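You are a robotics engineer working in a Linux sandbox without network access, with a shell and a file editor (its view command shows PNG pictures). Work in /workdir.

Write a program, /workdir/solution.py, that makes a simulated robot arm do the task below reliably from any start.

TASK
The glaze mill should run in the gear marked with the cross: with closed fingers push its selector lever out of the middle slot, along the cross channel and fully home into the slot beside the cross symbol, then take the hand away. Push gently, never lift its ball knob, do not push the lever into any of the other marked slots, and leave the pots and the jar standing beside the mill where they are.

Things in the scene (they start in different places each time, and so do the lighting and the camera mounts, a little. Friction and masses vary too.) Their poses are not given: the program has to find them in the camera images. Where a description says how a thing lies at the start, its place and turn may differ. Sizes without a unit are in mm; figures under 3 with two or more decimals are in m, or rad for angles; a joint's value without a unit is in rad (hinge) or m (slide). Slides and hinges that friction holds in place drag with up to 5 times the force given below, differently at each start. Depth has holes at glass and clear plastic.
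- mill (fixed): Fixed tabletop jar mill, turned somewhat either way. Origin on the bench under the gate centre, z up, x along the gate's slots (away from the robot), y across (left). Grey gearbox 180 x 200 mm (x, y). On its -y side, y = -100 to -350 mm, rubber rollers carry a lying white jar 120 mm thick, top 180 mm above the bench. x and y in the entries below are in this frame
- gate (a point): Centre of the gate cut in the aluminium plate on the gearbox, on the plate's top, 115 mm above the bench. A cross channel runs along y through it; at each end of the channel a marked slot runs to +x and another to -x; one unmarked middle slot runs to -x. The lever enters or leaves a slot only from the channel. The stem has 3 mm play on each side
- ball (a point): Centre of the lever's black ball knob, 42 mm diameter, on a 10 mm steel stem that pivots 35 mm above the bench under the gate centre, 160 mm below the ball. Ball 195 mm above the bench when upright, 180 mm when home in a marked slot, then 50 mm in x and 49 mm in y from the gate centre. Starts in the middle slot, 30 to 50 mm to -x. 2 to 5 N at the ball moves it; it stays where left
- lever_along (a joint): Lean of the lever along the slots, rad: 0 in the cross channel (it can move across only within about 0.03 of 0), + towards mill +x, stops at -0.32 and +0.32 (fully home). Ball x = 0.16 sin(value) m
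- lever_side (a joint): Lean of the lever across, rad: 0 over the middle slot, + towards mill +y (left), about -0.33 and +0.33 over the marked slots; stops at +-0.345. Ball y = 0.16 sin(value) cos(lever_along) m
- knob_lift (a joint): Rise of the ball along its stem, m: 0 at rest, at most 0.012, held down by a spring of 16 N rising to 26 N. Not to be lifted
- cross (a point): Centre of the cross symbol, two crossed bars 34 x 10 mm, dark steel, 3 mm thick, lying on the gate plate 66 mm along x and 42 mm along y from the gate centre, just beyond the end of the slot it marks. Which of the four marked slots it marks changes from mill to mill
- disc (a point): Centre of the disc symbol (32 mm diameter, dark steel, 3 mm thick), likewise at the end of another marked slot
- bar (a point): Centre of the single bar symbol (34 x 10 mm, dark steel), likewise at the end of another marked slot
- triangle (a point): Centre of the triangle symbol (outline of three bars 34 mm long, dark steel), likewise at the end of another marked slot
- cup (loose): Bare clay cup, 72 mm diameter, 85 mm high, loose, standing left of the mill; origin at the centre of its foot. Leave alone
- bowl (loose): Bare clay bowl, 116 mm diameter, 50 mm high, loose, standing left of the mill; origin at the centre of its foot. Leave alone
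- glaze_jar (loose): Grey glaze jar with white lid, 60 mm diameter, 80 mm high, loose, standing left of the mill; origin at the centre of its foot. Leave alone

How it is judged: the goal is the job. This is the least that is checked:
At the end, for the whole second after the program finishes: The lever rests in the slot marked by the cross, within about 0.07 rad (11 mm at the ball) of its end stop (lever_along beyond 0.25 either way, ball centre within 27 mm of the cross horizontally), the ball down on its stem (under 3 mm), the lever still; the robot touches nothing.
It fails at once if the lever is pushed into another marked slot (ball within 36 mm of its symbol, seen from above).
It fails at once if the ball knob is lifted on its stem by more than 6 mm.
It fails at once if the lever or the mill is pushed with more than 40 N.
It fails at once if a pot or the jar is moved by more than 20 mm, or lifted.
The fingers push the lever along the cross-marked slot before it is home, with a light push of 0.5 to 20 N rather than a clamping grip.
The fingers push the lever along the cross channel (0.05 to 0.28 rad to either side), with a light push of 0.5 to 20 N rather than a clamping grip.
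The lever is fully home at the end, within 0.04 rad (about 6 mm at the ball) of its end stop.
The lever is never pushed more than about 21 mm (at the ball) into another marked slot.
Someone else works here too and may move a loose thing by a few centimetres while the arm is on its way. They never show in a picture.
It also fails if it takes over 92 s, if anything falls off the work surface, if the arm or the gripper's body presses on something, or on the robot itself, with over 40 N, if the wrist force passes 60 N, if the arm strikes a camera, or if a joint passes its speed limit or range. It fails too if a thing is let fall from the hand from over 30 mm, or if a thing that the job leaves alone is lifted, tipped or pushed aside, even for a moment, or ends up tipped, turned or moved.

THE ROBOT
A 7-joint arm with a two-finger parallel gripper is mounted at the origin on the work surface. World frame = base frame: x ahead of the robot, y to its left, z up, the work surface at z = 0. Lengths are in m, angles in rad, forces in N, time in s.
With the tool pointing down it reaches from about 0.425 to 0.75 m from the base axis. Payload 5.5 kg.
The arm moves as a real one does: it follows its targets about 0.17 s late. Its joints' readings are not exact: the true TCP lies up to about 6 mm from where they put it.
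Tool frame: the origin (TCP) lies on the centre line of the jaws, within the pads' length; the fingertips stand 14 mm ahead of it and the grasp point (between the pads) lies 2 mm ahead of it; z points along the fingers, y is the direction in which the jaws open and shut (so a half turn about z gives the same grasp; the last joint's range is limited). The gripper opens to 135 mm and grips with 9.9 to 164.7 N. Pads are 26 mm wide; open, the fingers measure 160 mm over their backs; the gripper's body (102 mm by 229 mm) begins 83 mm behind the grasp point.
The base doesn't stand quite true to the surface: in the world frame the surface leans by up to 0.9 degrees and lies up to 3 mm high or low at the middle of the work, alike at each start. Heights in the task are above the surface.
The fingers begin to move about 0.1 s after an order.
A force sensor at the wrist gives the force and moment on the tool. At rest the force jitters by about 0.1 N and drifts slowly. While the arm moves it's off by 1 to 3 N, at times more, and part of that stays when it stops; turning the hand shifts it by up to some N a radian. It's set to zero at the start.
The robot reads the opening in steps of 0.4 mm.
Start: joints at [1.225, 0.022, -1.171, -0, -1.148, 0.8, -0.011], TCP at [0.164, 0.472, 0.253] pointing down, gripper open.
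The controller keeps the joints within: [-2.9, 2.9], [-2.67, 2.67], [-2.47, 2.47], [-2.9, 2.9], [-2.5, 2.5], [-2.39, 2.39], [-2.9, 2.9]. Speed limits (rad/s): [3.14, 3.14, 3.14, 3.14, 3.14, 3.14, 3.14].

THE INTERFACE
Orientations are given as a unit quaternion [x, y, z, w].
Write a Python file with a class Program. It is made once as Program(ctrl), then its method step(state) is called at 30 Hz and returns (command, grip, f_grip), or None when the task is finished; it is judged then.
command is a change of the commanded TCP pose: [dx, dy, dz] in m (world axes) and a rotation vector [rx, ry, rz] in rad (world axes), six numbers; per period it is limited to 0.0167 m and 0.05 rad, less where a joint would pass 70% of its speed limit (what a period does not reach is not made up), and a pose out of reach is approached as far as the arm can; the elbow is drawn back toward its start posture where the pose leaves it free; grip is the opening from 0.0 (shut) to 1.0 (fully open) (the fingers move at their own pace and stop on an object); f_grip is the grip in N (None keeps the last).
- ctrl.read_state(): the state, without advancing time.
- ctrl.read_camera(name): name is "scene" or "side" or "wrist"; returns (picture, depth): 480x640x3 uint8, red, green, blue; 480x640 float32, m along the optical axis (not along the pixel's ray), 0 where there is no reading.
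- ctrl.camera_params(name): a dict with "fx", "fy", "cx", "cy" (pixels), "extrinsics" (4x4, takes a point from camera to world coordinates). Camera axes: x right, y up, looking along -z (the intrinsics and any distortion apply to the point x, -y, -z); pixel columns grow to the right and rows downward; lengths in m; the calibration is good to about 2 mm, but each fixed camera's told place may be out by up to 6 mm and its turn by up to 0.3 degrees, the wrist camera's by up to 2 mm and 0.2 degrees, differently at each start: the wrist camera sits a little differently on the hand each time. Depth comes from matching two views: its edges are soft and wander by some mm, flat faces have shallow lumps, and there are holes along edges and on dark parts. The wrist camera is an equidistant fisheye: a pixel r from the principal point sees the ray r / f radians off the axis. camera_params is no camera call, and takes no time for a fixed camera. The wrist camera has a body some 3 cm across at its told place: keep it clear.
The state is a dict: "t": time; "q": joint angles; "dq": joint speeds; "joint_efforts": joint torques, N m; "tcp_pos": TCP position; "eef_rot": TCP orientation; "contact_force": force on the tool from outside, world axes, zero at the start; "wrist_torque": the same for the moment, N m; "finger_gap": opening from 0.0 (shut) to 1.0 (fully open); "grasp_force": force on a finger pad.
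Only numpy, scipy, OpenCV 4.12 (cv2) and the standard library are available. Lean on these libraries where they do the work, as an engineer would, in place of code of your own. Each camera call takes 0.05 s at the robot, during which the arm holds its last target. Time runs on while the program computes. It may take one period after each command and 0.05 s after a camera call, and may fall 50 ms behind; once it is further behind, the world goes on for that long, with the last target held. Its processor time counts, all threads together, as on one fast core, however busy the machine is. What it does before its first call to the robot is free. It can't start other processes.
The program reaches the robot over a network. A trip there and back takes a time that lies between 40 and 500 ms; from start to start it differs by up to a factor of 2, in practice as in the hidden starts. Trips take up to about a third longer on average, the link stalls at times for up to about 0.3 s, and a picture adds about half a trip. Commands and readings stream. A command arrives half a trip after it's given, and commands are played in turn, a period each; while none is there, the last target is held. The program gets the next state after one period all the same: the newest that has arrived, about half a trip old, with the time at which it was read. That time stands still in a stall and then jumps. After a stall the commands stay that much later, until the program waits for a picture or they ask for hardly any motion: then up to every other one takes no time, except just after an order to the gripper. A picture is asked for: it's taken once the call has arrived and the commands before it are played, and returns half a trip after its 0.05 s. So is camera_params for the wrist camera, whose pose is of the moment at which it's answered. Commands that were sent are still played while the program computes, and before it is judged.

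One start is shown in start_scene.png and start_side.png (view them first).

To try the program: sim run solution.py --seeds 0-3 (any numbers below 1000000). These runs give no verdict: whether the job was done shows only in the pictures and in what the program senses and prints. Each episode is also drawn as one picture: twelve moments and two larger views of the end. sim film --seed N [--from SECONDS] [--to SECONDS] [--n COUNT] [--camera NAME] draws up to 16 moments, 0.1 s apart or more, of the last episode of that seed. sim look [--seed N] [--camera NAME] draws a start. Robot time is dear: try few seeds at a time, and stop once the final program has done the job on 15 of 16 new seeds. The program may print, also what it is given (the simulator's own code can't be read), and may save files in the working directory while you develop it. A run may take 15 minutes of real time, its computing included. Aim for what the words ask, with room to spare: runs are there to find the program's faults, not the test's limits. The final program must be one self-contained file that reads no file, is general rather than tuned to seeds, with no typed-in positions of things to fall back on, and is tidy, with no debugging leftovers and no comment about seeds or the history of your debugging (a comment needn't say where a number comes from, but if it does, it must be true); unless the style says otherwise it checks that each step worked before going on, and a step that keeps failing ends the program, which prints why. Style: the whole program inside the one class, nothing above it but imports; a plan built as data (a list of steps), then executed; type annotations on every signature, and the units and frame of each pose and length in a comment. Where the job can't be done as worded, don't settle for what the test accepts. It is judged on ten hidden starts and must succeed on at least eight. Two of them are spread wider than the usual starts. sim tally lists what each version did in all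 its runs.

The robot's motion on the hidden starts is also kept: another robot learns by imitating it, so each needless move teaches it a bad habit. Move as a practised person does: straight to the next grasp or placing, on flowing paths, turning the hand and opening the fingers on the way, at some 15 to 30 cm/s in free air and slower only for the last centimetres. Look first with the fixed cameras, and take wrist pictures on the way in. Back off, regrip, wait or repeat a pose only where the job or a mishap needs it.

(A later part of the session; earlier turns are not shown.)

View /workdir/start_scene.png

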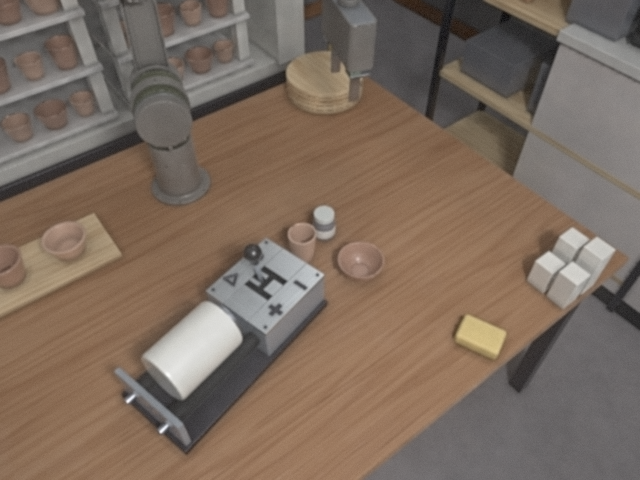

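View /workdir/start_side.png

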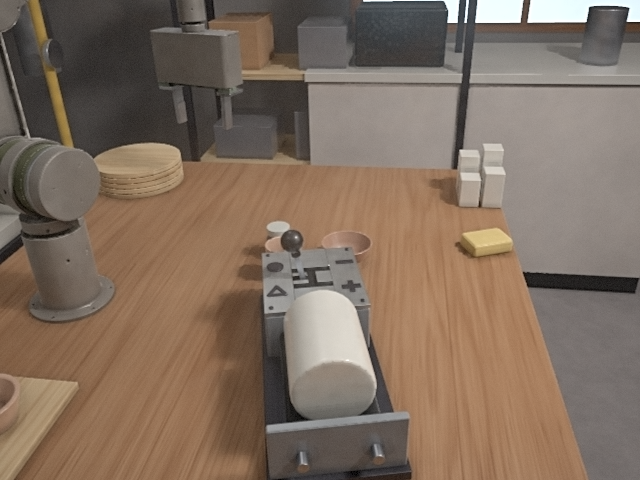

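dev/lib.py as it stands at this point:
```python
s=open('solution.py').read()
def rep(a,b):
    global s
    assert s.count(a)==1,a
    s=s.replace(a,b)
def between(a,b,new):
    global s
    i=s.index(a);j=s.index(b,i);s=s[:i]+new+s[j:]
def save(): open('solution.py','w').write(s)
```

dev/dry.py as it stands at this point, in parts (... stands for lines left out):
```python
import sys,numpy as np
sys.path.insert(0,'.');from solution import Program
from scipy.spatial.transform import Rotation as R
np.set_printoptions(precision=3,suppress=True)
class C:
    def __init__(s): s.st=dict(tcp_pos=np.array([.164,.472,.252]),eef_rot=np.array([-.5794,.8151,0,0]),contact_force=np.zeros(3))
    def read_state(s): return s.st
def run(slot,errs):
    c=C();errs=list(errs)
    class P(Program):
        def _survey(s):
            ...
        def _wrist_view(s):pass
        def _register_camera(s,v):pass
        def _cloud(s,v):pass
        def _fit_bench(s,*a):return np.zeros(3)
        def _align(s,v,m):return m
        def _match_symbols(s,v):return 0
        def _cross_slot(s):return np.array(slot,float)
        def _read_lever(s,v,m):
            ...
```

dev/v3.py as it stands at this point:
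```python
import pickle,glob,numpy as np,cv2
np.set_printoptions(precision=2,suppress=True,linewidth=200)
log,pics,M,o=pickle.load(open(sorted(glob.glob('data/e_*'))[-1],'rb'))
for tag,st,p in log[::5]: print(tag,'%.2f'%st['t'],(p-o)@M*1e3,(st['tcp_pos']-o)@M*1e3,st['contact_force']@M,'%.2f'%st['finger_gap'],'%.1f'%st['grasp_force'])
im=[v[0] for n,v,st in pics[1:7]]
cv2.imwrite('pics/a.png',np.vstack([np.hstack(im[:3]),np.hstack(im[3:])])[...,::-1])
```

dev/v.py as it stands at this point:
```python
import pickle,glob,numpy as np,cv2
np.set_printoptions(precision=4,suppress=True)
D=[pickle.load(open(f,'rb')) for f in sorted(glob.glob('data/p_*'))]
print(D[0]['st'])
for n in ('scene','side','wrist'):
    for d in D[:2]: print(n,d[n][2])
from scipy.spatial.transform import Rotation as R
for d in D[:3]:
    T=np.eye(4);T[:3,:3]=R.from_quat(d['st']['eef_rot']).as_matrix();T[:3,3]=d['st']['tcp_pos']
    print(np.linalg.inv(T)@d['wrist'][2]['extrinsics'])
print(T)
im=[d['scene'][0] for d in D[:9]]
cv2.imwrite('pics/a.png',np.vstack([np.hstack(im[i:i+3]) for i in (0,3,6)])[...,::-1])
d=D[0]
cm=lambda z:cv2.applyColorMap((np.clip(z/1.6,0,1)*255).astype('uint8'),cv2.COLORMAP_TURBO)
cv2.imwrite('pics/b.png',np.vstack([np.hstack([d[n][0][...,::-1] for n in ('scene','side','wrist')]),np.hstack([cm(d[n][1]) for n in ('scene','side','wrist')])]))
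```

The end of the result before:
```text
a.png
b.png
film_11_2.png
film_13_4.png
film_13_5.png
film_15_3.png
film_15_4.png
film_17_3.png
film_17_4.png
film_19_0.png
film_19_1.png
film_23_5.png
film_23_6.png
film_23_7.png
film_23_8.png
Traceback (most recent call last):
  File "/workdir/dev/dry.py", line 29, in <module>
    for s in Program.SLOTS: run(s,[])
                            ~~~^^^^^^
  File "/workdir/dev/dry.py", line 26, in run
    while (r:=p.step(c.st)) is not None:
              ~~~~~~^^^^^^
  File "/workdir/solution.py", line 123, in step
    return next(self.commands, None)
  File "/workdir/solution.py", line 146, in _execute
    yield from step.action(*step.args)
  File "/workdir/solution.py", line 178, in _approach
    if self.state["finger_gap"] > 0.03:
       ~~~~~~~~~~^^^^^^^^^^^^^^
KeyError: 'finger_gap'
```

```bash
cd /workdir; sed -i 's/s.st=dict(tcp_pos/s.st=dict(finger_gap=0,tcp_pos/' dev/dry.py
python3 dev/dry.py > /tmp/dry.txt && cat solution.py dev/tail.py > dev/logged.py && sim run dev/logged.py --seeds 10-15 && python3 dev/pushes.py 6
```

```text
seed 10: ran (14.52 s, 0.17 s of it while the program computed)
  peaks (forces smoothed over 0.04 s; joint_speed as a share of its limit): {'wrist_N': 11.2, 'joint_speed': 0.26}
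  printed:
    t 3.4 lever [-285.2   19. ] dmill [0. 0. 0.]
    t 5.7 lever [ 2.9 19.2] dmill [ 0.2  0.3 -0.4]
    t 9.7 lever [   7.8 -322.9] dmill [-1.1 -2.7 -1. ]
    t 12.8 lever [-315.  -324.9] dmill [ 0.1 -0.1  1.9]
    The lever is home in the slot marked by the cross.
    data/r_1799216918515998400.pkl slot [-1. -1.] mill [639.3   6.2  -0.4] yaw 2
seed 11: ran (14.12 s, 0.19 s of it while the program computed)
  peaks (forces smoothed over 0.04 s; joint_speed as a share of its limit): {'wrist_N': 9.44, 'joint_speed': 0.21}
  printed:
    t 3.1 lever [-254.7    0.5] dmill [0. 0. 0.]
    t 5.5 lever [-9.3 -1.8] dmill [ 0.6 -0.1  0.2]
    t 9.5 lever [  1.9 326.5] dmill [ 0.5  1.4 -0.6]
    t 12.5 lever [325.4 327.4] dmill [-1.2 -0.6  1.1]
    The lever is home in the slot marked by the cross.
    data/r_1799216923272882385.pkl slot [1. 1.] mill [584.3 -23.9  -1.3] yaw -50
seed 12: ran (13.62 s, 0.34 s of it while the program computed)
  peaks (forces smoothed over 0.04 s; joint_speed as a share of its limit): {'wrist_N': 9.4, 'joint_speed': 0.19}
  printed:
    t 2.9 lever [-209.3   13.6] dmill [ 0.  0. -0.]
    t 5.1 lever [ 5.1 13.6] dmill [ 0.6 -0.  -0.2]
    t 9.0 lever [   7.3 -331.1] dmill [ 2. -2. -0.]
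    t 12.0 lever [ 326.7 -327.4] dmill [ 0.8 -0.2  1.8]
    The lever is home in the slot marked by the cross.
    data/r_1799216917002132485.pkl slot [ 1. -1.] mill [569.9 120.9   2.5] yaw -27
seed 13: ran (13.67 s, 0.18 s of it while the program computed)
  peaks (forces smoothed over 0.04 s; joint_speed as a share of its limit): {'wrist_N': 8.15, 'joint_speed': 0.26}
  printed:
    t 2.9 lever [-204.6    2. ] dmill [ 0. -0.  0.]
    t 5.2 lever [-4.8  2.5] dmill [ 0.1  0.  -0.1]
    t 9.0 lever [  4.3 335.1] dmill [-1.4  3.1 -0.6]
    t 12.1 lever [-319.2  336.4] dmill [-0.4  0.2  1.8]
    The lever is home in the slot marked by the cross.
    data/r_1799216916770632643.pkl slot [-1.  1.] mill [619.7 163.5   2.6] yaw 4
seed 14: ran (14.51 s, 0.15 s of it while the program computed)
  peaks (forces smoothed over 0.04 s; joint_speed as a share of its limit): {'wrist_N': 9.3, 'joint_speed': 0.4}
  printed:
    t 3.4 lever [-254.1   -5.1] dmill [ 0. -0. -0.]
    t 5.8 lever [-0.2 -5.2] dmill [-0.   1.  -0.7]
    t 9.8 lever [  4.9 325.7] dmill [ 0.9  4.1 -0.9]
    t 12.8 lever [325.9 324.6] dmill [-0.4  1.2  1.5]
    The lever is home in the slot marked by the cross.
    data/r_1799216932269245559.pkl slot [1. 1.] mill [510.6  43.4   1.5] yaw 34
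seed 15: ran (13.87 s, 0.12 s of it while the program computed)
  peaks (forces smoothed over 0.04 s; joint_speed as a share of its limit): {'wrist_N': 13.19, 'joint_speed': 0.2}
  printed:
    t 2.8 lever [-264.3   18.9] dmill [0. 0. 0.]
    t 5.1 lever [-2.5 18. ] dmill [ 0.3 -0.3 -0.2]
    t 8.9 lever [  6.8 326.9] dmill [-3.6  3.6 -1.2]
    t 12.3 lever [-322.2  329.4] dmill [ 0.5 -0.3  2.2]
    The lever is home in the slot marked by the cross.
    data/r_1799216936469197065.pkl slot [-1.  1.] mill [549.6  94.9   1.5] yaw -27
seed 10 drawn, picture: /workdir/pics/film_29_10.png
seed 11 drawn, picture: /workdir/pics/film_29_11.png
seed 12 drawn, picture: /workdir/pics/film_29_12.png
seed 13 drawn, picture: /workdir/pics/film_29_13.png
seed 14 drawn, picture: /workdir/pics/film_29_14.png
seed 15 drawn, picture: /workdir/pics/film_29_15.png
6 run
70632643.pkl [-1.  1.] yaw 4 face x 12.2 y 0.4 seam -0.2
   push1 lean -5 cmd-tcp 1.7 ball-tcp 29.7 drag [-7.1  0.6  4.5] peak 8.7
   push2 lean 335 cmd-tcp 0.1 ball-tcp 31.1 drag [ 0.4 -2.2  2.1] peak 3.7
   push3 lean 319 cmd-tcp 2.3 ball-tcp 29.6 drag [ 6.7  0.2 -2.7] peak 8.5
02132485.pkl [ 1. -1.] yaw -27 face x 12.9 y -0.9 seam -1.4
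   push1 lean 5 cmd-tcp 0.2 ball-tcp 31.0 drag [-4.4 -0.3  3.7] peak 6.6
   push2 lean 331 cmd-tcp 1.9 ball-tcp 30.7 drag [-1.2  6.1 -1.6] peak 9.3
   push3 lean 327 cmd-tcp 0.7 ball-tcp 30.8 drag [-3.2 -2.3  2.3] peak 6.1
15998400.pkl [-1. -1.] yaw 2 face x 11.0 y -2.0 seam -2.4
   push1 lean 3 cmd-tcp 1.3 ball-tcp 30.1 drag [-7.8  3.   3.8] peak 10.1
   push2 lean 323 cmd-tcp 2.5 ball-tcp 30.1 drag [ 0.   7.1 -4.1] peak 11.7
   push3 lean 315 cmd-tcp 3.0 ball-tcp 30.0 drag [ 6.  -5.8  2.1] peak 9.0
72882385.pkl [1. 1.] yaw -50 face x 10.4 y 0.1 seam -0.4
   push1 lean -9 cmd-tcp 1.9 ball-tcp 29.3 drag [-7.6 -0.1  3.5] peak 9.3
   push2 lean 326 cmd-tcp 2.1 ball-tcp 30.4 drag [ 0.9 -6.2  0.5] peak 8.5
   push3 lean 325 cmd-tcp 1.9 ball-tcp 30.4 drag [-6.   2.4  1.9] peak 9.9
69245559.pkl [1. 1.] yaw 34 face x 11.7 y -0.5 seam -0.9
   push1 lean -0 cmd-tcp 1.1 ball-tcp 29.8 drag [-7.3 -1.   3.8] peak 8.7
   push2 lean 326 cmd-tcp 0.8 ball-tcp 29.0 drag [ 0.2 -6.6 -1. ] peak 9.3
   push3 lean 326 cmd-tcp 2.0 ball-tcp 30.6 drag [-7. -1. -1.] peak 8.7
69197065.pkl [-1.  1.] yaw -27 face x 12.3 y -2.4 seam -3.1
   push1 lean -2 cmd-tcp 1.9 ball-tcp 30.3 drag [-6.5  0.   4.2] peak 8.3
   push2 lean 327 cmd-tcp 1.9 ball-tcp 30.2 drag [ 1.9 -6.9 -1.1] peak 13.3
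   push3 lean 322 cmd-tcp 1.7 ball-tcp 29.8 drag [ 6.3 -0.9 -3.4] peak 8.6
```

View /workdir/pics/film_29_11.png

```bash
cd /workdir; sed -n 1,385p solution.py; awk 'length>100' solution.py
```

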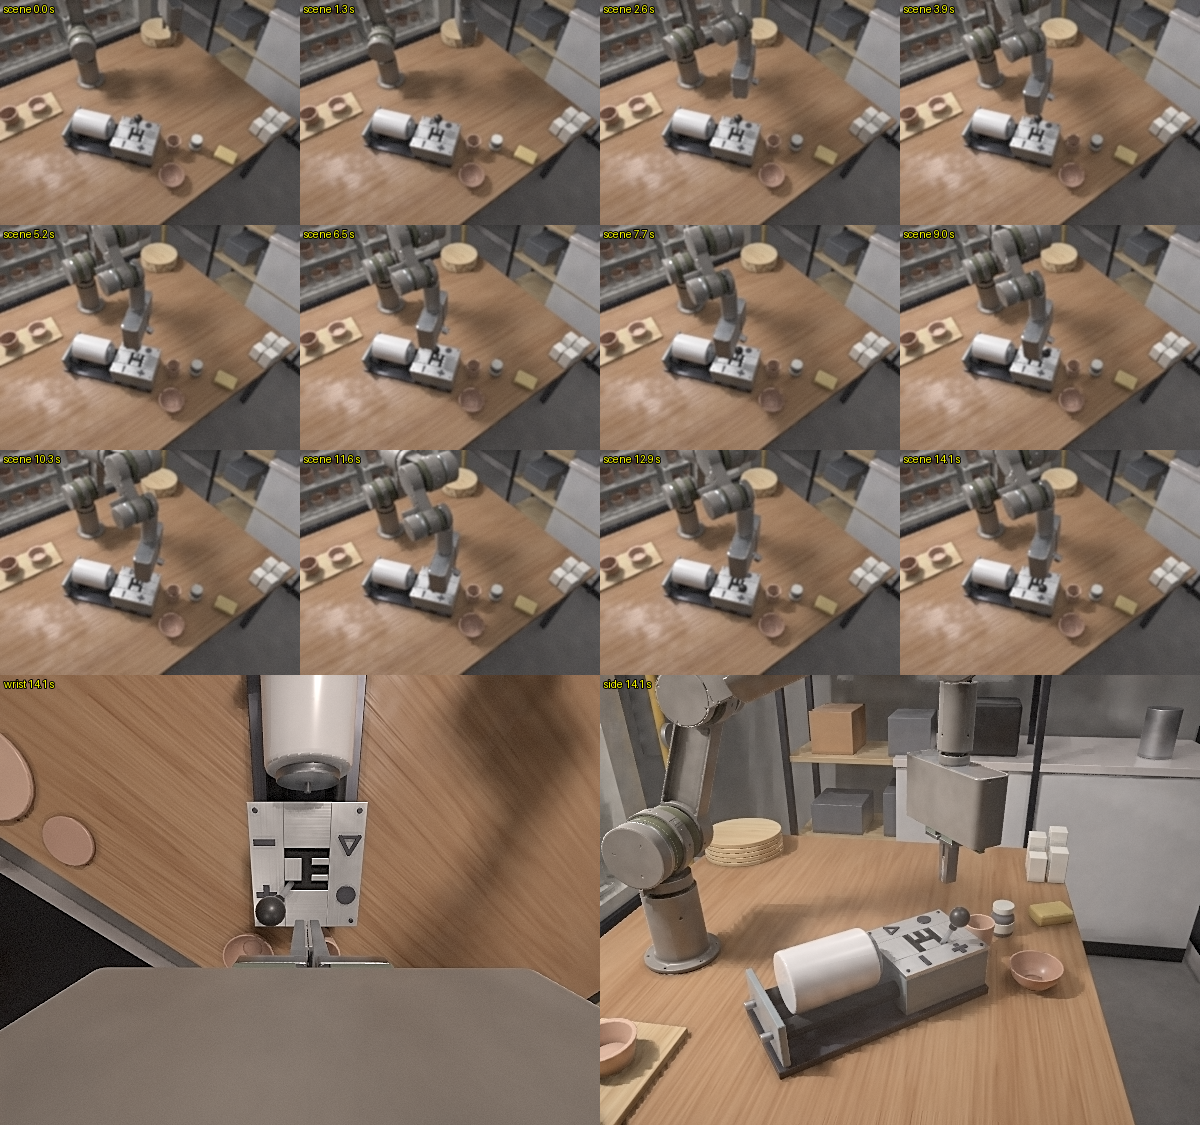

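```text
from __future__ import annotations

from functools import partial
from typing import Any, Callable, Generator, NamedTuple

import cv2
import numpy as np
from scipy.optimize import least_squares, linear_sum_assignment
from scipy.spatial.transform import Rotation


class Program:
    """Pushes the glaze mill's selector lever home into the slot marked by the cross.

    The shut fingers point down and push the ball with one flat side after another.

    Lengths are in m, angles in rad, forces in N and times in s. Frames:
      world  the robot's base.
      mill   on the bench under the gate centre; x along the slots, y across, z up.
      tool   at the TCP; z along the fingers, y the way the jaws open.
    A `lever` is the pair of leans (along, side) in rad, towards mill +x and +y.
    A `slot` is the pair of signs of a marked slot's mill x and y.
    """

    # An action yields one robot command a period and raises Fault if it did not work.
    Command = tuple[np.ndarray, float, float]
    Action = Generator[Command, None, None]

    class Fault(Exception):
        """A step did not work; the message says why."""

    class Step(NamedTuple):
        name: str
        action: Callable[..., Program.Action]
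        args: tuple = ()

    class Push(NamedTuple):
        axis: int  # 0 along the slots, 1 across
        goal: float  # rad, lean to push to, positive towards the cross
        window: tuple[float, float]  # rad, likewise: the leans that count as done

    class Pace(NamedTuple):
        top: float  # m/s
        rise: float  # s to speed up
        fall: float  # s to slow down
        first: float = 0.0  # m/s at the start
        last: float = 0.0  # m/s at the end

    class View(NamedTuple):
        grey: np.ndarray
        depth: np.ndarray  # m along the optical axis, 0 in holes
        focal: np.ndarray  # pixels
        centre: np.ndarray  # pixels
        pose: np.ndarray  # 4x4, camera to world, m
        fisheye: bool

    # The mill: m, mill frame.
    PLATE_Z = 0.115
    PLATE_SIZE = (0.180, 0.200)
    PIVOT_Z = 0.035
    STEM = 0.160  # pivot to ball centre
    BALL_RADIUS = 0.021
    SYMBOL_XY = np.array([0.066, 0.042])
    SCREW_XY = np.array([0.078, 0.088])
    GATE_CUTS = (  # opposite corners (x, y) of the rectangles cut in the plate
        ((-0.036, 0.0185), (0.036, 0.034)),
        ((-0.036, -0.034), (0.036, -0.0185)),
        ((-0.008, -0.034), (0.008, 0.034)),
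        ((-0.036, -0.008), (0.0, 0.008)),
    )
    SLOTS = ((1, 1), (1, -1), (-1, 1), (-1, -1))
    SYMBOLS = ("cross", "disc", "bar", "triangle")
    ALONG_STOP = 0.32  # rad, the lever's end stop in a slot
    SIDE_SLOT = 0.33  # rad, at the channel's end, over the marked slots

    # Top-down maps of the plate: rows run along mill x, columns along mill y.
    MAP_CELL = 0.001  # m
    MAP_HALF = 100  # cells from the gate centre to the map's edge

    # The hand's axes in the mill frame (columns): fingers down, camera on the -y side.
    TOOL_IN_MILL = np.array([[0.0, -1.0, 0.0], [-1.0, 0.0, 0.0], [0.0, 0.0, -1.0]])
    FINGER_FACE = np.array([0.013, 0.0])  # m, tool x and y: middle of the side facing the camera
    TOUCH = 0.032  # m, level distance from the TCP to the ball's centre in contact
    ROLL = 0.0185  # m, rise of the fingers on the ball for each rad that they push it
    FIRST_GAP = 0.018  # m, fingers to ball while only the fixed cameras have seen it
    GAP = 0.013  # m, fingers to ball before a later push
    RISE = 0.075  # m, mill z, lift of the hand when it is taken away
    STIFFNESS = 2000.0  # N/m, of the arm and fingers against a level push
    SEAT = 0.008  # rad, how far past the slot's end stop the last push aims
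    FORCE_LIMIT = 20.0  # N, a push is broken off above this
    GRIP_FORCE = 20.0  # N, holds the fingers shut

    TRAVEL_PACE = Pace(0.28, 0.5, 0.8)
    ROUND_PACE = Pace(0.15, 0.35, 0.45)
    PUSH_PACE = Pace(0.05, 0.3, 0.7)
    PERIOD = 1 / 30  # s
    TRIES = 3

    def __init__(self, ctrl: Any) -> None:
        cv2.setNumThreads(1)
        self.ctrl = ctrl
        self.gate_mark = self._draw_gate()
        self.symbol_marks = [[self._draw_symbol(name, slot) for name in self.SYMBOLS]
                             for slot in self.SLOTS]
        self.evidence = np.zeros((4, 4))  # match of each symbol (column) at each slot (row)
        self.mill = np.eye(4)  # mill to world, m; set by the survey
        self.camera_in_tool = np.eye(4)  # wrist camera to tool, m; set by the survey
        self.wrist_params: dict[str, Any] = {}  # set by the survey
        self.lever = np.zeros(2)  # rad, as last seen or pushed
        self.lever_seen = False  # whether it has been seen since the last push
        self.extra: dict[Program.Push, float] = {}  # rad, mill, added to a push that missed
        self.slot = np.zeros(2)  # the cross's slot
        self.state = ctrl.read_state()
        self.target = np.array(self.state["tcp_pos"])  # m, world, commanded TCP
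        self.turn = Rotation.from_quat(self.state["eef_rot"])  # commanded, tool to world
        self.force_zero = np.zeros(3)  # N, world, the sensor's reading when free
        self.drag = 0.0  # N, the force that last moved the lever
        self.beside_ball = False
        self.commands = self._execute(self._plan())

    def step(self, state: dict[str, Any]) -> Program.Command | None:
        self.state = state
        return next(self.commands, None)

    # ------------------------------------------------------------------ plan

    def _plan(self) -> list[Program.Step]:
        out = self.Push(axis=0, goal=0.0, window=(-0.024, 0.024))
        across = self.Push(axis=1, goal=self.SIDE_SLOT, window=(0.314, np.inf))
        home = self.Push(axis=0, goal=self.ALONG_STOP + self.SEAT, window=(0.303, np.inf))
        return [
            self.Step("find the mill", self._survey),
            self.Step("bring the shut fingers behind the ball", self._approach),
            self.Step("find the ball and the cross from close by", self._inspect),
            self.Step("push the lever out of the middle slot", self._shift, (out, None)),
            self.Step("push the lever along the cross channel", self._shift,
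                      (across, partial(self._line_up, home, self.ROUND_PACE))),
            self.Step("push the lever home and take the hand away", self._shift,
                      (home, self._withdraw)),
        ]

    def _execute(self, plan: list[Program.Step]) -> Program.Action:
        for step in plan:
            for attempt in range(1, self.TRIES + 1):
                try:
                    yield from step.action(*step.args)
                    break
                except self.Fault as fault:
                    print(f"Try {attempt} to {step.name} failed: {fault}.")
            else:
                print(f"Giving up: could not {step.name}.")
                if self.beside_ball:
                    yield from self._withdraw()
                return
        print("The lever is home in the slot marked by the cross.")

    # --------------------------------------------------------------- actions

    def _survey(self) -> Program.Action:
        """Finds the mill and takes a first reading of its symbols with the fixed cameras."""
        scene, side = self._fixed_view("scene"), self._fixed_view("side")
        self.mill = self._align(scene, self._find_plate(scene))
        self.evidence = self._match_symbols(scene) + self._match_symbols(side)
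        self.wrist_params = self.ctrl.camera_params("wrist")
        self.camera_in_tool = np.linalg.inv(self._tool_pose()) @ self.wrist_params["extrinsics"]
        yield self._command(self.target, self.turn)

    def _approach(self) -> Program.Action:
        """Goes straight to just behind the farthest place the ball has in the middle slot."""
        behind = self.STEM * np.sin(self.ALONG_STOP) + self.TOUCH + self.FIRST_GAP
        end = np.array([-behind, 0, self.PIVOT_Z + self.STEM])  # m, mill
        turn = Rotation.from_matrix(self.mill[:3, :3] @ self.TOOL_IN_MILL)
        self.target = np.array(self.state["tcp_pos"])
        self.turn = Rotation.from_quat(self.state["eef_rot"])
        yield from self._move(np.array([self._here(), end]), self.TRAVEL_PACE, turn)
        self.beside_ball = True
        yield from self._arrive()
        if self.state["finger_gap"] > 0.03:
            raise self.Fault("the fingers did not shut")

    def _inspect(self) -> Program.Action:
        """Refines the mill's pose, reads the lever and settles on the cross's slot."""
        yield self._command(self.target, self.turn)
        view = self._register_camera(self._wrist_view())
        plane = self._fit_bench(self._cloud(view), self.mill[:2, 3], 0.4)
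        yaw = np.arctan2(self.mill[1, 0], self.mill[0, 0])
        self.mill = self._align(view, self._on_bench(plane, self.mill[:2, 3], yaw))
        self.evidence += 2 * self._match_symbols(view)
        self.slot = self._cross_slot()
        self.mill = self._align(view, self.mill)
        self.lever = self._read_lever(view, self.mill)
        self.lever_seen = True
        self.force_zero = np.array(self.ctrl.read_state()["contact_force"])

    def _shift(self, push: Program.Push,
               then: Callable[[], Program.Action] | None) -> Program.Action:
        """Makes one push and the move that follows it, and checks the lever from there.

        The wrist camera sees the ball whenever the fingers stand on its +x or -x side.
        A lever that could not be seen is looked for again, not pushed again.
        """
        if self.lever_seen:
            yield from self._stroke(push)
            if then:
                yield from then()
        view = self._wrist_view()
        self.lever = self._read_lever(view, self._align(view, self.mill))
        self.lever_seen = True
        lean = self.lever[push.axis]
        low, high = push.window
        if not low <= lean * self.slot[push.axis] <= high:
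            miss = push.goal * self.slot[push.axis] - lean  # rad
            self.extra[push] = np.clip(miss, -0.015, 0.015)
            raise self.Fault(f"the lever is {abs(miss):.3f} rad from where it should be")

    # ---------------------------------------------------------------- motion

    def _stroke(self, push: Program.Push) -> Program.Action:
        """Pushes along the ball's arc, leading by as much as the drag holds the hand back.

        Fingers that are not yet behind the ball go round it and run on into the push.
        """
        sign, goal = self._aim(push)
        pace = self.PUSH_PACE
        offset = self._here() - self._ball(self.lever)  # m, mill
        if -sign * offset[push.axis] < abs(offset[1 - push.axis]) or not self.beside_ball:
            yield from self._line_up(push, self.ROUND_PACE._replace(last=pace.top))
            pace = pace._replace(first=pace.top)
        path = self._stroke_path(push.axis, sign, goal)
        ahead = sign * self.mill[:3, push.axis]  # unit vector, world
        ball = self._apply(self.mill, self._ball(self.lever))  # m, world, before the push
        for share, place in zip(*self._schedule(path, pace)):
            if np.linalg.norm(self._force()) > self.FORCE_LIMIT:
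                yield from self._ease_off()
                break
            moved = (self.state["tcp_pos"] - ball) @ ahead + self.TOUCH  # m
            if moved > 0.005 and share < 0.98:
                self.drag += 0.2 * (-self._force() @ ahead - self.drag)
            yield self._command(place + ahead * share * self.drag / self.STIFFNESS, self.turn)
        self.lever[push.axis] = self._touching_lean(push.axis, sign)
        self.lever_seen = False

    def _stroke_path(self, axis: int, sign: float, goal: float) -> np.ndarray:
        """The TCP path (m, mill) to the lean `goal` (rad); it joins the arc before the ball."""
        levers = np.tile(self.lever, (60, 1))
        levers[:, axis] = np.linspace(self._touching_lean(axis, sign), goal, len(levers))
        path = np.array([self._pushing_place(lever, axis, sign, goal) for lever in levers])
        free = max(sign * (self.lever[axis] - levers[0, axis]), 0.01)  # rad before contact
        share = np.minimum(np.abs(levers[:, axis] - levers[0, axis]) / free, 1)
        return path + np.outer((1 - share) ** 2, self._here() - path[0])

    def _ease_off(self) -> Program.Action:
        """Takes the load off a stuck lever by drawing the target back to where the hand is."""
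        for place in np.linspace(self.target, self.state["tcp_pos"], 4)[1:]:  # m, world
            yield self._command(place, self.turn)

    def _line_up(self, push: Program.Push, pace: Program.Pace) -> Program.Action:
        """Goes round the ball to the side from which the push starts."""
        sign, goal = self._aim(push)
        end = self._pushing_place(self.lever, push.axis, sign, goal)  # m, mill
        end[push.axis] -= sign * self.GAP
        here, ball = self._here(), self._ball(self.lever)
        # Level offsets from the ball as complex numbers: m, mill.
        first, last = complex(*(here - ball)[:2]), complex(*(end - ball)[:2])
        share = np.linspace(0, 1, 60)
        radius = (abs(last) + (abs(first) - abs(last)) * (1 - share) ** 3
                  + 0.7 * self.GAP * np.sin(np.pi * share))
        swing = share ** 3 * (10 - 15 * share + 6 * share ** 2)
        offset = radius * np.exp(1j * (np.angle(first) + np.angle(last / first) * swing))
        path = np.c_[ball[0] + offset.real, ball[1] + offset.imag,
                     here[2] + (end[2] - here[2]) * swing]
        self.beside_ball = True
        yield from self._move(path, pace, self.turn)

    def _withdraw(self) -> Program.Action:
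        """Leaves the ball level, so as not to drag it up, and curves upwards."""
        here = self._here()
        away = (here - self._ball(self.lever)) * [1, 1, 0]
        away *= 1.5 * self.GAP / np.linalg.norm(away)  # m, mill
        share = np.linspace(0, 1, 60)[:, None]
        path = here + away * (1 - (1 - share) ** 3) + np.array([0, 0, self.RISE]) * share ** 3
        self.beside_ball = False
        yield from self._move(path, self.ROUND_PACE, self.turn)

    def _move(self, path: np.ndarray, pace: Program.Pace, turn: Rotation) -> Program.Action:
        """Follows a TCP path (m, mill) while the hand comes round to `turn` (tool to world)."""
        start = self.turn
        swing = (turn * start.inv()).as_rotvec()  # rad, world
        for share, place in zip(*self._schedule(path, pace)):
            yield self._command(place, Rotation.from_rotvec(share * swing) * start)

    def _arrive(self) -> Program.Action:
        """Holds the target until the arm is reported within 5 mm and 0.03 rad of it."""
        for _ in range(round(2.0 / self.PERIOD)):
            miss = np.linalg.norm(self.state["tcp_pos"] - self.target)  # m
            twist = (Rotation.from_quat(self.state["eef_rot"]) * self.turn.inv()).magnitude()
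            if miss < 0.005 and twist < 0.03:
                return
            yield self._command(self.target, self.turn)
        raise self.Fault(f"the hand stopped {miss:.3f} m and {twist:.2f} rad from its target")

    def _schedule(self, path: np.ndarray, pace: Program.Pace) -> tuple[np.ndarray, np.ndarray]:
        """Times a path (m, mill): the share covered and the place (m, world) at each period."""
        top, rise, fall, first, last = pace
        along = np.r_[0, np.cumsum(np.linalg.norm(np.diff(path, axis=0), axis=1))]  # m
        ramps = ((first + top) * rise + (last + top) * fall) / 2  # m
        duration = rise + fall + max(along[-1] - ramps, 0) / top
        times = np.arange(self.PERIOD / 2, duration, self.PERIOD)
        early = np.cos(np.pi / 2 * np.minimum(times / rise, 1)) ** 2
        late = np.cos(np.pi / 2 * np.minimum((duration - times) / fall, 1)) ** 2
        shares = np.cumsum(top + (first - top) * early + (last - top) * late)
        shares /= shares[-1]
        places = np.column_stack([np.interp(shares * along[-1], along, line) for line in path.T])
        return shares, self._apply(self.mill, places)

    def _command(self, place: np.ndarray, turn: Rotation) -> Program.Command:
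        """The order that takes the shut hand to `place` (m, world) and `turn` (tool to world)."""
        change = np.r_[place - self.target, (turn * self.turn.inv()).as_rotvec()]
        self.target, self.turn = place, turn
        return change, 0.0, self.GRIP_FORCE

    def _force(self) -> np.ndarray:
        """The force on the hand: N, world."""
        return self.state["contact_force"] - self.force_zero

    # -------------------------------------------------------------- geometry

    @staticmethod
    def _apply(pose: np.ndarray, points: np.ndarray) -> np.ndarray:
        """Takes points (m) through a 4x4 pose."""
        return points @ pose[:3, :3].T + pose[:3, 3]

    @staticmethod
    def _pose(turn: Rotation, place: np.ndarray) -> np.ndarray:
        """The 4x4 pose of a frame turned by `turn` with its origin at `place` (m)."""
        pose = np.eye(4)
        pose[:3, :3], pose[:3, 3] = turn.as_matrix(), place
        return pose

    def _tool_pose(self) -> np.ndarray:
        """The newest reported pose: tool to world, m."""
        state = self.ctrl.read_state()
        return self._pose(Rotation.from_quat(state["eef_rot"]), state["tcp_pos"])

    def _here(self) -> np.ndarray:
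        """The commanded TCP: m, mill."""
        return self._apply(np.linalg.inv(self.mill), self.target)

    def _ball(self, lever: np.ndarray) -> np.ndarray:
        """The ball's centre: m, mill."""
        along, side = lever
        stem = np.array([np.sin(along), np.sin(side) * np.cos(along), np.cos(side) * np.cos(along)])
        return self.STEM * stem + [0, 0, self.PIVOT_Z]

    def _aim(self, push: Program.Push) -> tuple[float, float]:
        """A push's direction (+1 or -1) on its mill axis, and its goal lean (rad, mill)."""
        goal = push.goal * self.slot[push.axis] + self.extra.get(push, 0.0)
        return (1.0 if goal > self.lever[push.axis] else -1.0), goal

    def _touching_lean(self, axis: int, sign: float) -> float:
        """The lean (rad) at which the ball would touch the fingers where they are now."""
        return np.arcsin((self._here()[axis] + sign * self.TOUCH) / self.STEM)

    def _pushing_place(self, lever: np.ndarray, axis: int, sign: float, goal: float) -> np.ndarray:
        """The TCP (m, mill) that touches the ball at `lever` on the way to the lean `goal` (rad).

        The side of the ball that is pushed turns upwards as the lever leans away;
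        the fingers rise with it, so that they roll on the ball and do not rub.
        """
        place = self._ball(lever)
        place[axis] -= sign * self.TOUCH
        slant = lever[1] if axis == 0 else 0.0  # rad, of the plane in which the lever swings
        upwards = np.array([0, np.sin(slant), np.cos(slant)])
        return place - upwards * self.ROLL * sign * (goal - lever[axis])

    # --------------------------------------------------------------- cameras

    def _fixed_view(self, name: str) -> Program.View:
        params = self.ctrl.camera_params(name)
        return self._view(*self.ctrl.read_camera(name), params, params["extrinsics"], False)

    def _wrist_view(self) -> Program.View:
        picture, depth = self.ctrl.read_camera("wrist")
        pose = self._tool_pose() @ self.camera_in_tool  # camera to world, m
        return self._view(picture, depth, self.wrist_params, pose, True)
        bare = cv2.morphologyEx(cv2.medianBlur(grey, 5), cv2.MORPH_CLOSE, np.ones((41, 41), np.uint8))
                scores[i, j] = sight ** 4 * cv2.matchTemplate(patch, symbol, cv2.TM_CCOEFF_NORMED).max()
```

```bash
cd /workdir; cat > dev/ed.py <<'E'
from lib import *
rep("        bare = cv2.morphologyEx(cv2.medianBlur(grey, 5), cv2.MORPH_CLOSE, np.ones((41, 41), np.uint8))",
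"        wider_than_marks = np.ones((41, 41), np.uint8)\n        bare = cv2.morphologyEx(cv2.medianBlur(grey, 5), cv2.MORPH_CLOSE, wider_than_marks)")
rep("                scores[i, j] = sight ** 4 * cv2.matchTemplate(patch, symbol, cv2.TM_CCOEFF_NORMED).max()",
"                match = cv2.matchTemplate(patch, symbol, cv2.TM_CCOEFF_NORMED).max()\n                scores[i, j] = sight ** 4 * match")
rep("5 mm and 0.03 rad","5 mm and 0.1 rad");rep("twist < 0.03","twist < 0.1")
rep('''        print("The lever is home in the slot marked by the cross.")''',
'''        along, side = self.lever
        print(f"The lever is home by the cross: along {along:+.3f} rad, side {side:+.3f} rad.")''')
save()
E
PYTHONPATH=dev python3 dev/ed.py
cat solution.py - > dev/limit.py <<'E'

_B=Program
class Program(_B):
    def _plan(s): return [s.Step('t',s.t)]
    def t(s):
        np.set_printoptions(precision=3,suppress=True)
        s.mill=s._pose(Rotation.from_euler('z',55,degrees=True),np.array([.52,-.13,.15]))
        def rep(): print(s.state['q'],(s.state['tcp_pos']-s.target)*1e3,(Rotation.from_quat(s.state['eef_rot'])*s.turn.inv()).as_rotvec())
        yield from s._approach()
        for i in range(10): yield s._command(s.target,s.turn)
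        rep()
        yield from s._move(np.array([s._here(),[-.03,0,.195]]),s.PUSH_PACE,s.turn)
        for i in range(15): yield s._command(s.target,s.turn)
        rep()
E
sim run dev/limit.py --seeds 0
```

```text
seed 0: ran (14.3 s)
  peaks (forces smoothed over 0.04 s; joint_speed as a share of its limit): {'wrist_N': 2.56, 'joint_speed': 0.41}
  printed:
    Try 1 to t failed: the hand stopped 0.020 m and 0.03 rad from its target.
    Try 2 to t failed: the hand stopped 0.020 m and 0.03 rad from its target.
    Try 3 to t failed: the hand stopped 0.020 m and 0.03 rad from its target.
    Giving up: could not t.
seed 0 drawn, picture: /workdir/pics/film_30_0.png
1 run
```

```bash
cd /workdir; cat > dev/ed.py <<'E'
from lib import *
rep("""        turn = Rotation.from_matrix(self.mill[:3, :3] @ self.TOOL_IN_MILL)
        self.target = np.array(self.state["tcp_pos"])
        self.turn = Rotation.from_quat(self.state["eef_rot"])
""","""        self.target = np.array(self.state["tcp_pos"])
        self.turn = Rotation.from_quat(self.state["eef_rot"])
        turn = self._working_turn(self._apply(self.mill, end))
""")
rep("    GRIP_FORCE =","    WRIST_RANGE = 2.78  # rad either way, used of the last joint's 2.9\n    GRIP_FORCE =")
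rep("    def _ball(self",'''    def _working_turn(self, place: np.ndarray) -> Rotation:
        """Tool to world at `place` (m, world): as square to the mill as the last joint allows."""
        square = Rotation.from_matrix(self.mill[:3, :3] @ self.TOOL_IN_MILL)
        arm_swing = np.angle(complex(*place[:2]) / complex(*self.target[:2]))  # rad, world z
        hand_swing = (square * self.turn.inv()).as_rotvec()[2]  # rad, world z
        joint = self.state["q"][-1] + arm_swing - hand_swing
        excess = joint - np.clip(joint, -self.WRIST_RANGE, self.WRIST_RANGE)
        return Rotation.from_euler("z", excess) * square

    def _ball(self''')
rep("5 mm and 0.1 rad","5 mm and 0.05 rad");rep("twist < 0.1","twist < 0.05")
save()
E
PYTHONPATH=dev python3 dev/ed.py
sed -n '/^_B=Program/,$p' dev/limit.py > /tmp/t.py; cat solution.py /tmp/t.py > dev/limit.py; sim run dev/limit.py --seeds 0
sed 's/WRIST_RANGE = 2.78/WRIST_RANGE = 2.0/' solution.py | cat - dev/tail.py > dev/askew.py; sim run dev/askew.py --seeds 14
```

```text
seed 0: ran (7.57 s)
  peaks (forces smoothed over 0.04 s; joint_speed as a share of its limit): {'wrist_N': 1.53, 'joint_speed': 0.39}
  printed:
    [-0.441  0.11  -0.894  0.    -1.123  1.016 -2.779] [-0.144  0.296  0.462] [ 0.     0.001 -0.   ]
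    [-0.309  0.157 -0.85   0.001 -1.09   1.045 -2.647] [0.32  0.511 0.607] [0.001 0.    0.   ]
    The lever is home by the cross: along +0.000 rad, side +0.000 rad.
seed 0 drawn, picture: /workdir/pics/film_31_0.png
1 run
seed 14: ran (14.56 s, 0.2 s of it while the program computed)
  peaks (forces smoothed over 0.04 s; joint_speed as a share of its limit): {'wrist_N': 19.26, 'joint_speed': 0.36}
  printed:
    t 3.4 lever [-254.1   -5.1] dmill [-0.  0.  0.]
    t 5.8 lever [ 5.5 -4.5] dmill [-0.1  0.9 -0.6]
    t 9.7 lever [  9.4 327.7] dmill [ 0.9  4.  -0.9]
    t 12.9 lever [325.9 328.7] dmill [-0.3  1.2  1.7]
    The lever is home by the cross: along +0.326 rad, side +0.329 rad.
    data/r_1799217013342726084.pkl slot [1. 1.] mill [510.6  43.4   1.4] yaw 33
seed 14 drawn, picture: /workdir/pics/film_32_14.png
1 run
```

```bash
cd /workdir; md5sum solution.py; sim run solution.py --seeds 100-107
```

```text
159c78880d79ad1dfb93ddc3b6ce7180  solution.py
seed 100: ran (13.69 s, 0.09 s of it while the program computed)
  peaks (forces smoothed over 0.04 s; joint_speed as a share of its limit): {'wrist_N': 11.5, 'joint_speed': 0.2}
  printed:
    The lever is home by the cross: along +0.329 rad, side +0.339 rad.
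seed 101: ran (14.21 s, 0.24 s of it while the program computed)
  peaks (forces smoothed over 0.04 s; joint_speed as a share of its limit): {'wrist_N': 16.21, 'joint_speed': 0.23}
  printed:
    The lever is home by the cross: along +0.326 rad, side -0.336 rad.
seed 102: ran (13.93 s, 0.11 s of it while the program computed)
  peaks (forces smoothed over 0.04 s; joint_speed as a share of its limit): {'wrist_N': 12.77, 'joint_speed': 0.21}
  printed:
    The lever is home by the cross: along +0.324 rad, side +0.329 rad.
seed 103: ran (15.05 s, 0.08 s of it while the program computed)
  peaks (forces smoothed over 0.04 s; joint_speed as a share of its limit): {'wrist_N': 16.61, 'joint_speed': 0.31}
  printed:
    The lever is home by the cross: along -0.326 rad, side +0.327 rad.
seed 104: ran (12.98 s, 0.09 s of it while the program computed)
  peaks (forces smoothed over 0.04 s; joint_speed as a share of its limit): {'wrist_N': 7.0, 'joint_speed': 0.23}
  printed:
    The lever is home by the cross: along +0.329 rad, side -0.324 rad.
seed 105: ran (13.85 s, 0.17 s of it while the program computed)
  peaks (forces smoothed over 0.04 s; joint_speed as a share of its limit): {'wrist_N': 6.67, 'joint_speed': 0.23}
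  printed:
    The lever is home by the cross: along +0.328 rad, side -0.323 rad.
seed 106: ran (14.98 s, 0.16 s of it while the program computed)
  peaks (forces smoothed over 0.04 s; joint_speed as a share of its limit): {'wrist_N': 9.24, 'joint_speed': 0.31}
  printed:
    The lever is home by the cross: along +0.328 rad, side +0.326 rad.
seed 107: ran (13.87 s, 0.22 s of it while the program computed)
  peaks (forces smoothed over 0.04 s; joint_speed as a share of its limit): {'wrist_N': 10.38, 'joint_speed': 0.3}
  printed:
    The lever is home by the cross: along -0.311 rad, side -0.331 rad.
seed 100 drawn, picture: /workdir/pics/film_40_100.png
seed 101 drawn, picture: /workdir/pics/film_40_101.png
seed 102 drawn, picture: /workdir/pics/film_40_102.png
seed 103 drawn, picture: /workdir/pics/film_40_103.png
seed 104 drawn, picture: /workdir/pics/film_40_104.png
seed 105 drawn, picture: /workdir/pics/film_40_105.png
seed 106 drawn, picture: /workdir/pics/film_40_106.png
seed 107 drawn, picture: /workdir/pics/film_40_107.png
8 run
```

```bash
cd /workdir; sim run solution.py --seeds 108-115; cat > dev/ends.py <<'E'
import cv2,glob,numpy as np
T=[];S=[]
for s in range(100,116):
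    im=cv2.imread(glob.glob('pics/film_*_%d.png'%s)[0])
    a=cv2.resize(im[780:970,215:405],(240,240),interpolation=cv2.INTER_CUBIC);b=cv2.resize(im[800:1100,780:1100],(256,240))
    t=np.hstack([a,b]);cv2.putText(t,str(s),(3,18),0,.6,(0,255,255),2);T.append(t)
    S.append(cv2.resize(np.hstack([im[60:210,80:260],im[510:660,980:1160]]),None,fx=1.4,fy=1.4))
g=lambda T:np.vstack([np.hstack(T[i:i+4]) for i in range(0,16,4)])
cv2.imwrite('pics/a.png',g(T));cv2.imwrite('pics/b.png',g(S))
E
python3 dev/ends.py; sim tally; md5sum solution.py; python3 - <<'E'
import ast
t=ast.parse(open('/workdir/solution.py').read());print([type(n).__name__ for n in t.body])
print([f.name for f in ast.walk(t) if isinstance(f,ast.FunctionDef) and (f.returns is None or any(a.annotation is None and a.arg!='self' for a in f.args.args))])
E
```

View /workdir/pics/a.png

View /workdir/pics/b.png

```text
seed 108: ran (13.91 s, 0.16 s of it while the program computed)
  peaks (forces smoothed over 0.04 s; joint_speed as a share of its limit): {'wrist_N': 11.55, 'joint_speed': 0.28}
  printed:
    The lever is home by the cross: along -0.321 rad, side +0.334 rad.
seed 109: ran (14.26 s, 0.14 s of it while the program computed)
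  peaks (forces smoothed over 0.04 s; joint_speed as a share of its limit): {'wrist_N': 10.64, 'joint_speed': 0.27}
  printed:
    The lever is home by the cross: along +0.327 rad, side -0.327 rad.
seed 110: ran (14.27 s, 0.1 s of it while the program computed)
  peaks (forces smoothed over 0.04 s; joint_speed as a share of its limit): {'wrist_N': 9.2, 'joint_speed': 0.35}
  printed:
    The lever is home by the cross: along +0.325 rad, side +0.336 rad.
seed 111: ran (15.04 s, 0.17 s of it while the program computed)
  peaks (forces smoothed over 0.04 s; joint_speed as a share of its limit): {'wrist_N': 9.13, 'joint_speed': 0.32}
  printed:
    The lever is home by the cross: along -0.321 rad, side -0.326 rad.
seed 112: ran (13.87 s, 0.07 s of it while the program computed)
  peaks (forces smoothed over 0.04 s; joint_speed as a share of its limit): {'wrist_N': 12.99, 'joint_speed': 0.23}
  printed:
    The lever is home by the cross: along -0.320 rad, side +0.329 rad.
seed 113: ran (14.92 s, 0.11 s of it while the program computed)
  peaks (forces smoothed over 0.04 s; joint_speed as a share of its limit): {'wrist_N': 18.19, 'joint_speed': 0.3}
  printed:
    The lever is home by the cross: along +0.329 rad, side +0.329 rad.
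seed 114: ran (14.87 s, 0.11 s of it while the program computed)
  peaks (forces smoothed over 0.04 s; joint_speed as a share of its limit): {'wrist_N': 9.16, 'joint_speed': 0.37}
  printed:
    The lever is home by the cross: along +0.326 rad, side -0.326 rad.
seed 115: ran (14.92 s, 0.14 s of it while the program computed)
  peaks (forces smoothed over 0.04 s; joint_speed as a share of its limit): {'wrist_N': 12.43, 'joint_speed': 0.29}
  printed:
    The lever is home by the cross: along -0.319 rad, side +0.331 rad.
seed 108 drawn, picture: /workdir/pics/film_48_108.png
seed 109 drawn, picture: /workdir/pics/film_48_109.png
seed 110 drawn, picture: /workdir/pics/film_48_110.png
seed 111 drawn, picture: /workdir/pics/film_48_111.png
seed 112 drawn, picture: /workdir/pics/film_48_112.png
seed 113 drawn, picture: /workdir/pics/film_48_113.png
seed 114 drawn, picture: /workdir/pics/film_48_114.png
seed 115 drawn, picture: /workdir/pics/film_48_115.png
8 run
version 1, dev/probe.py: 10 runs, on seeds 0-9; peak wrist force 0 N, highest fall 0 mm, largest shift of a thing to be left alone 0 mm
version 2, dev/probe2.py: 1 runs, on seeds 2; peak wrist force 17 N, highest fall 0 mm, largest shift of a thing to be left alone 0 mm
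version 3, dev/logged.py: 2 runs, on seeds 4-5; peak wrist force 6 N, highest fall 0 mm, largest shift of a thing to be left alone 0 mm
version 4, dev/logged.py: 2 runs, on seeds 3-4; peak wrist force 1 N, highest fall 0 mm, largest shift of a thing to be left alone 0 mm
version 5, dev/logged.py: 2 runs, on seeds 3-4; peak wrist force 15 N, highest fall 0 mm, largest shift of a thing to be left alone 0 mm
version 6, dev/logged.py: 6 runs, on seeds 0-1,5-8; peak wrist force 13 N, highest fall 0 mm, largest shift of a thing to be left alone 0 mm
version 7, dev/logged.py: 6 runs, on seeds 10-15; peak wrist force 13 N, highest fall 0 mm, largest shift of a thing to be left alone 0 mm
version 8, dev/limit.py: 1 runs, on seeds 0; peak wrist force 3 N, highest fall 0 mm, largest shift of a thing to be left alone 0 mm
version 9, dev/limit.py: 1 runs, on seeds 0; peak wrist force 2 N, highest fall 0 mm, largest shift of a thing to be left alone 0 mm
version 10, dev/askew.py: 1 runs, on seeds 14; peak wrist force 19 N, highest fall 0 mm, largest shift of a thing to be left alone 0 mm
version 11, solution.py as it stands: 16 runs, on seeds 100-115; peak wrist force 18 N, highest fall 0 mm, largest shift of a thing to be left alone 0 mm
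159c78880d79ad1dfb93ddc3b6ce7180  solution.py
['ImportFrom', 'ImportFrom', 'ImportFrom', 'Import', 'Import', 'ImportFrom', 'ImportFrom', 'ClassDef']
[]
```

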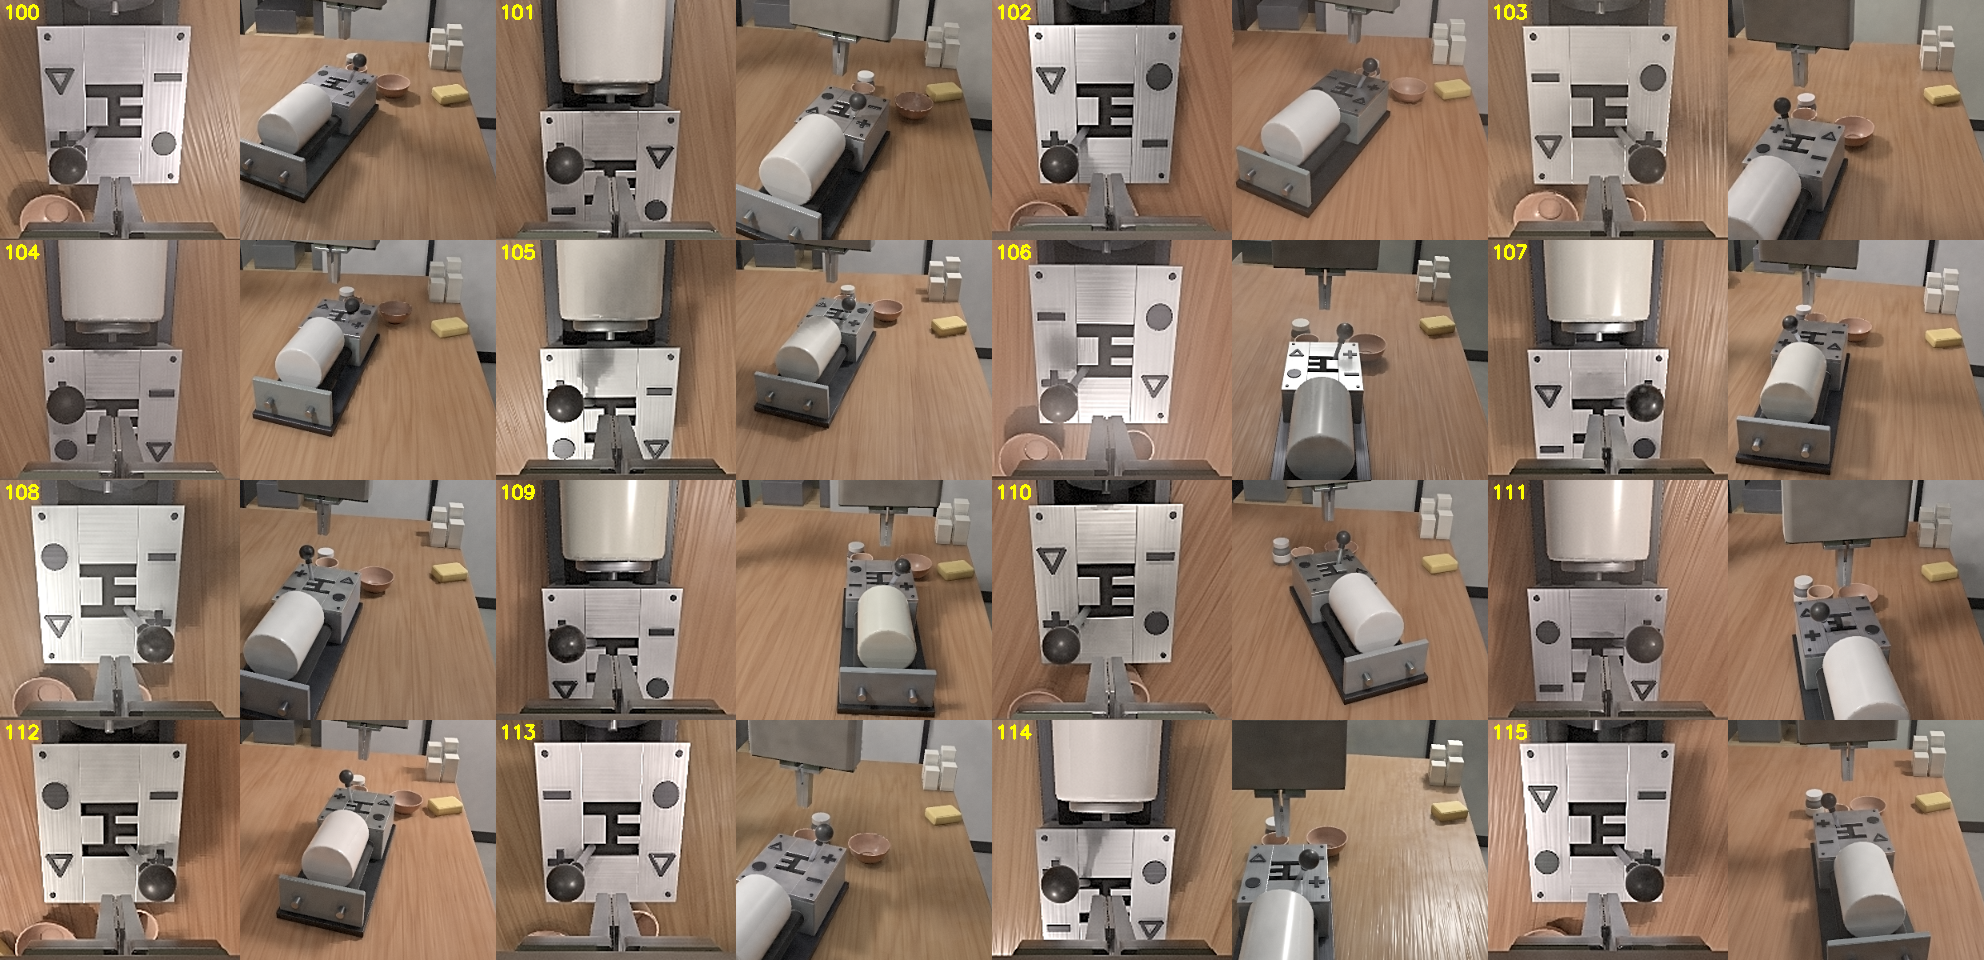

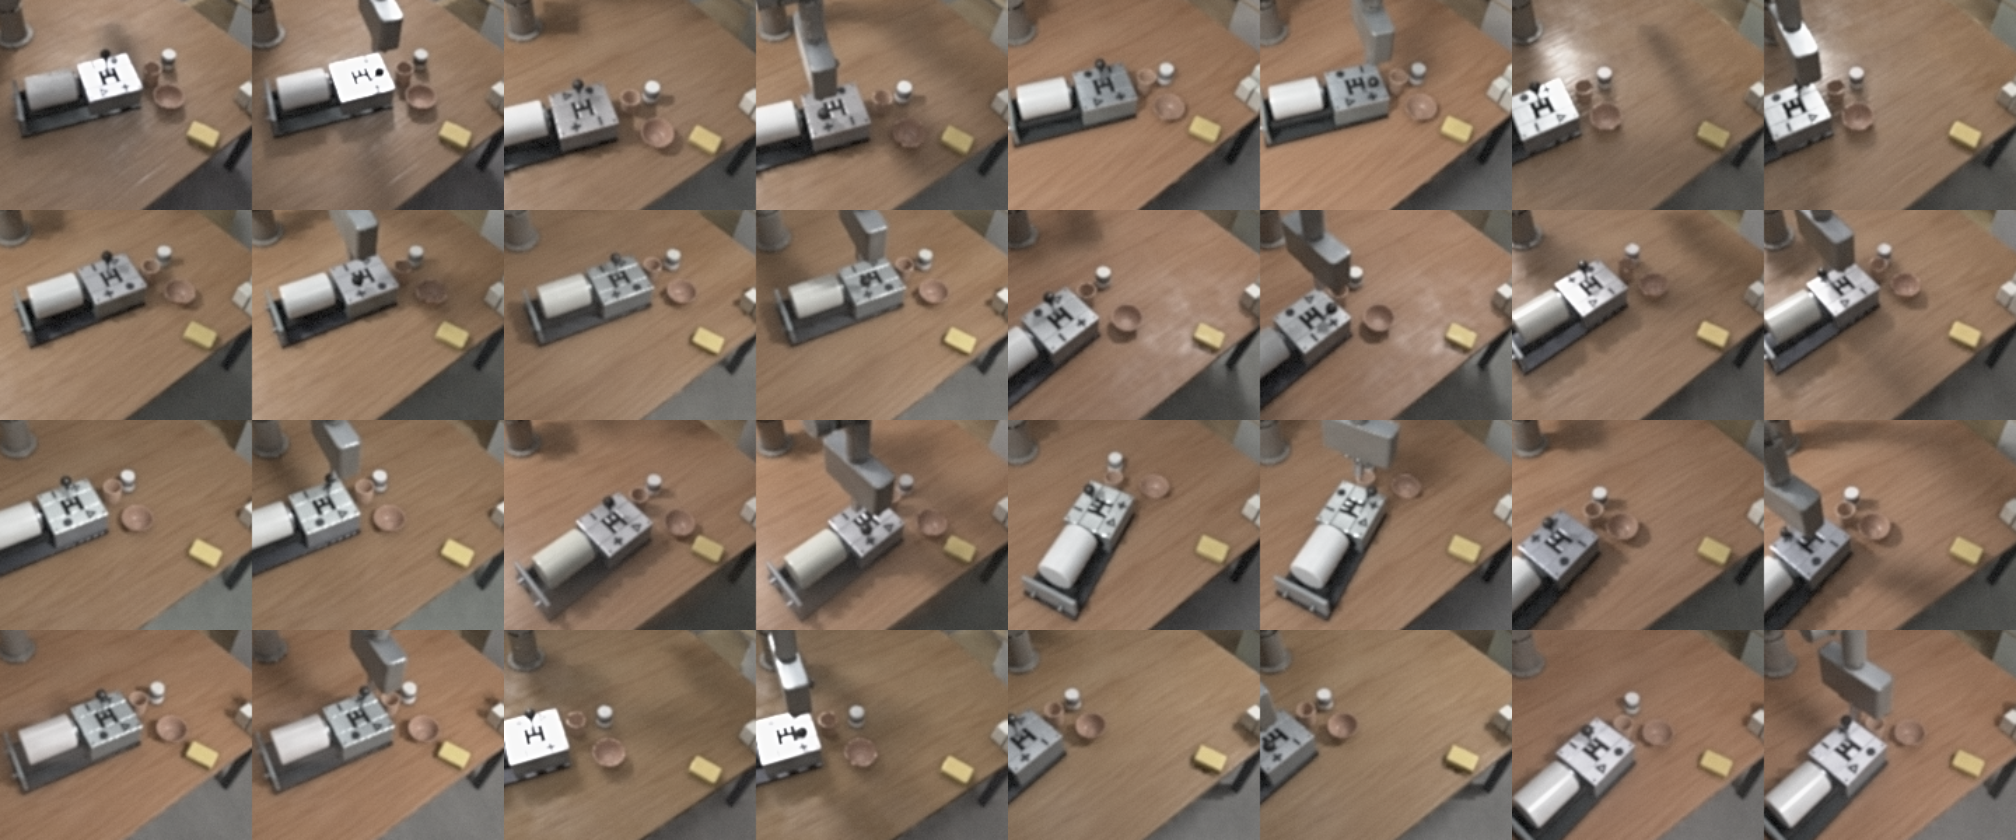

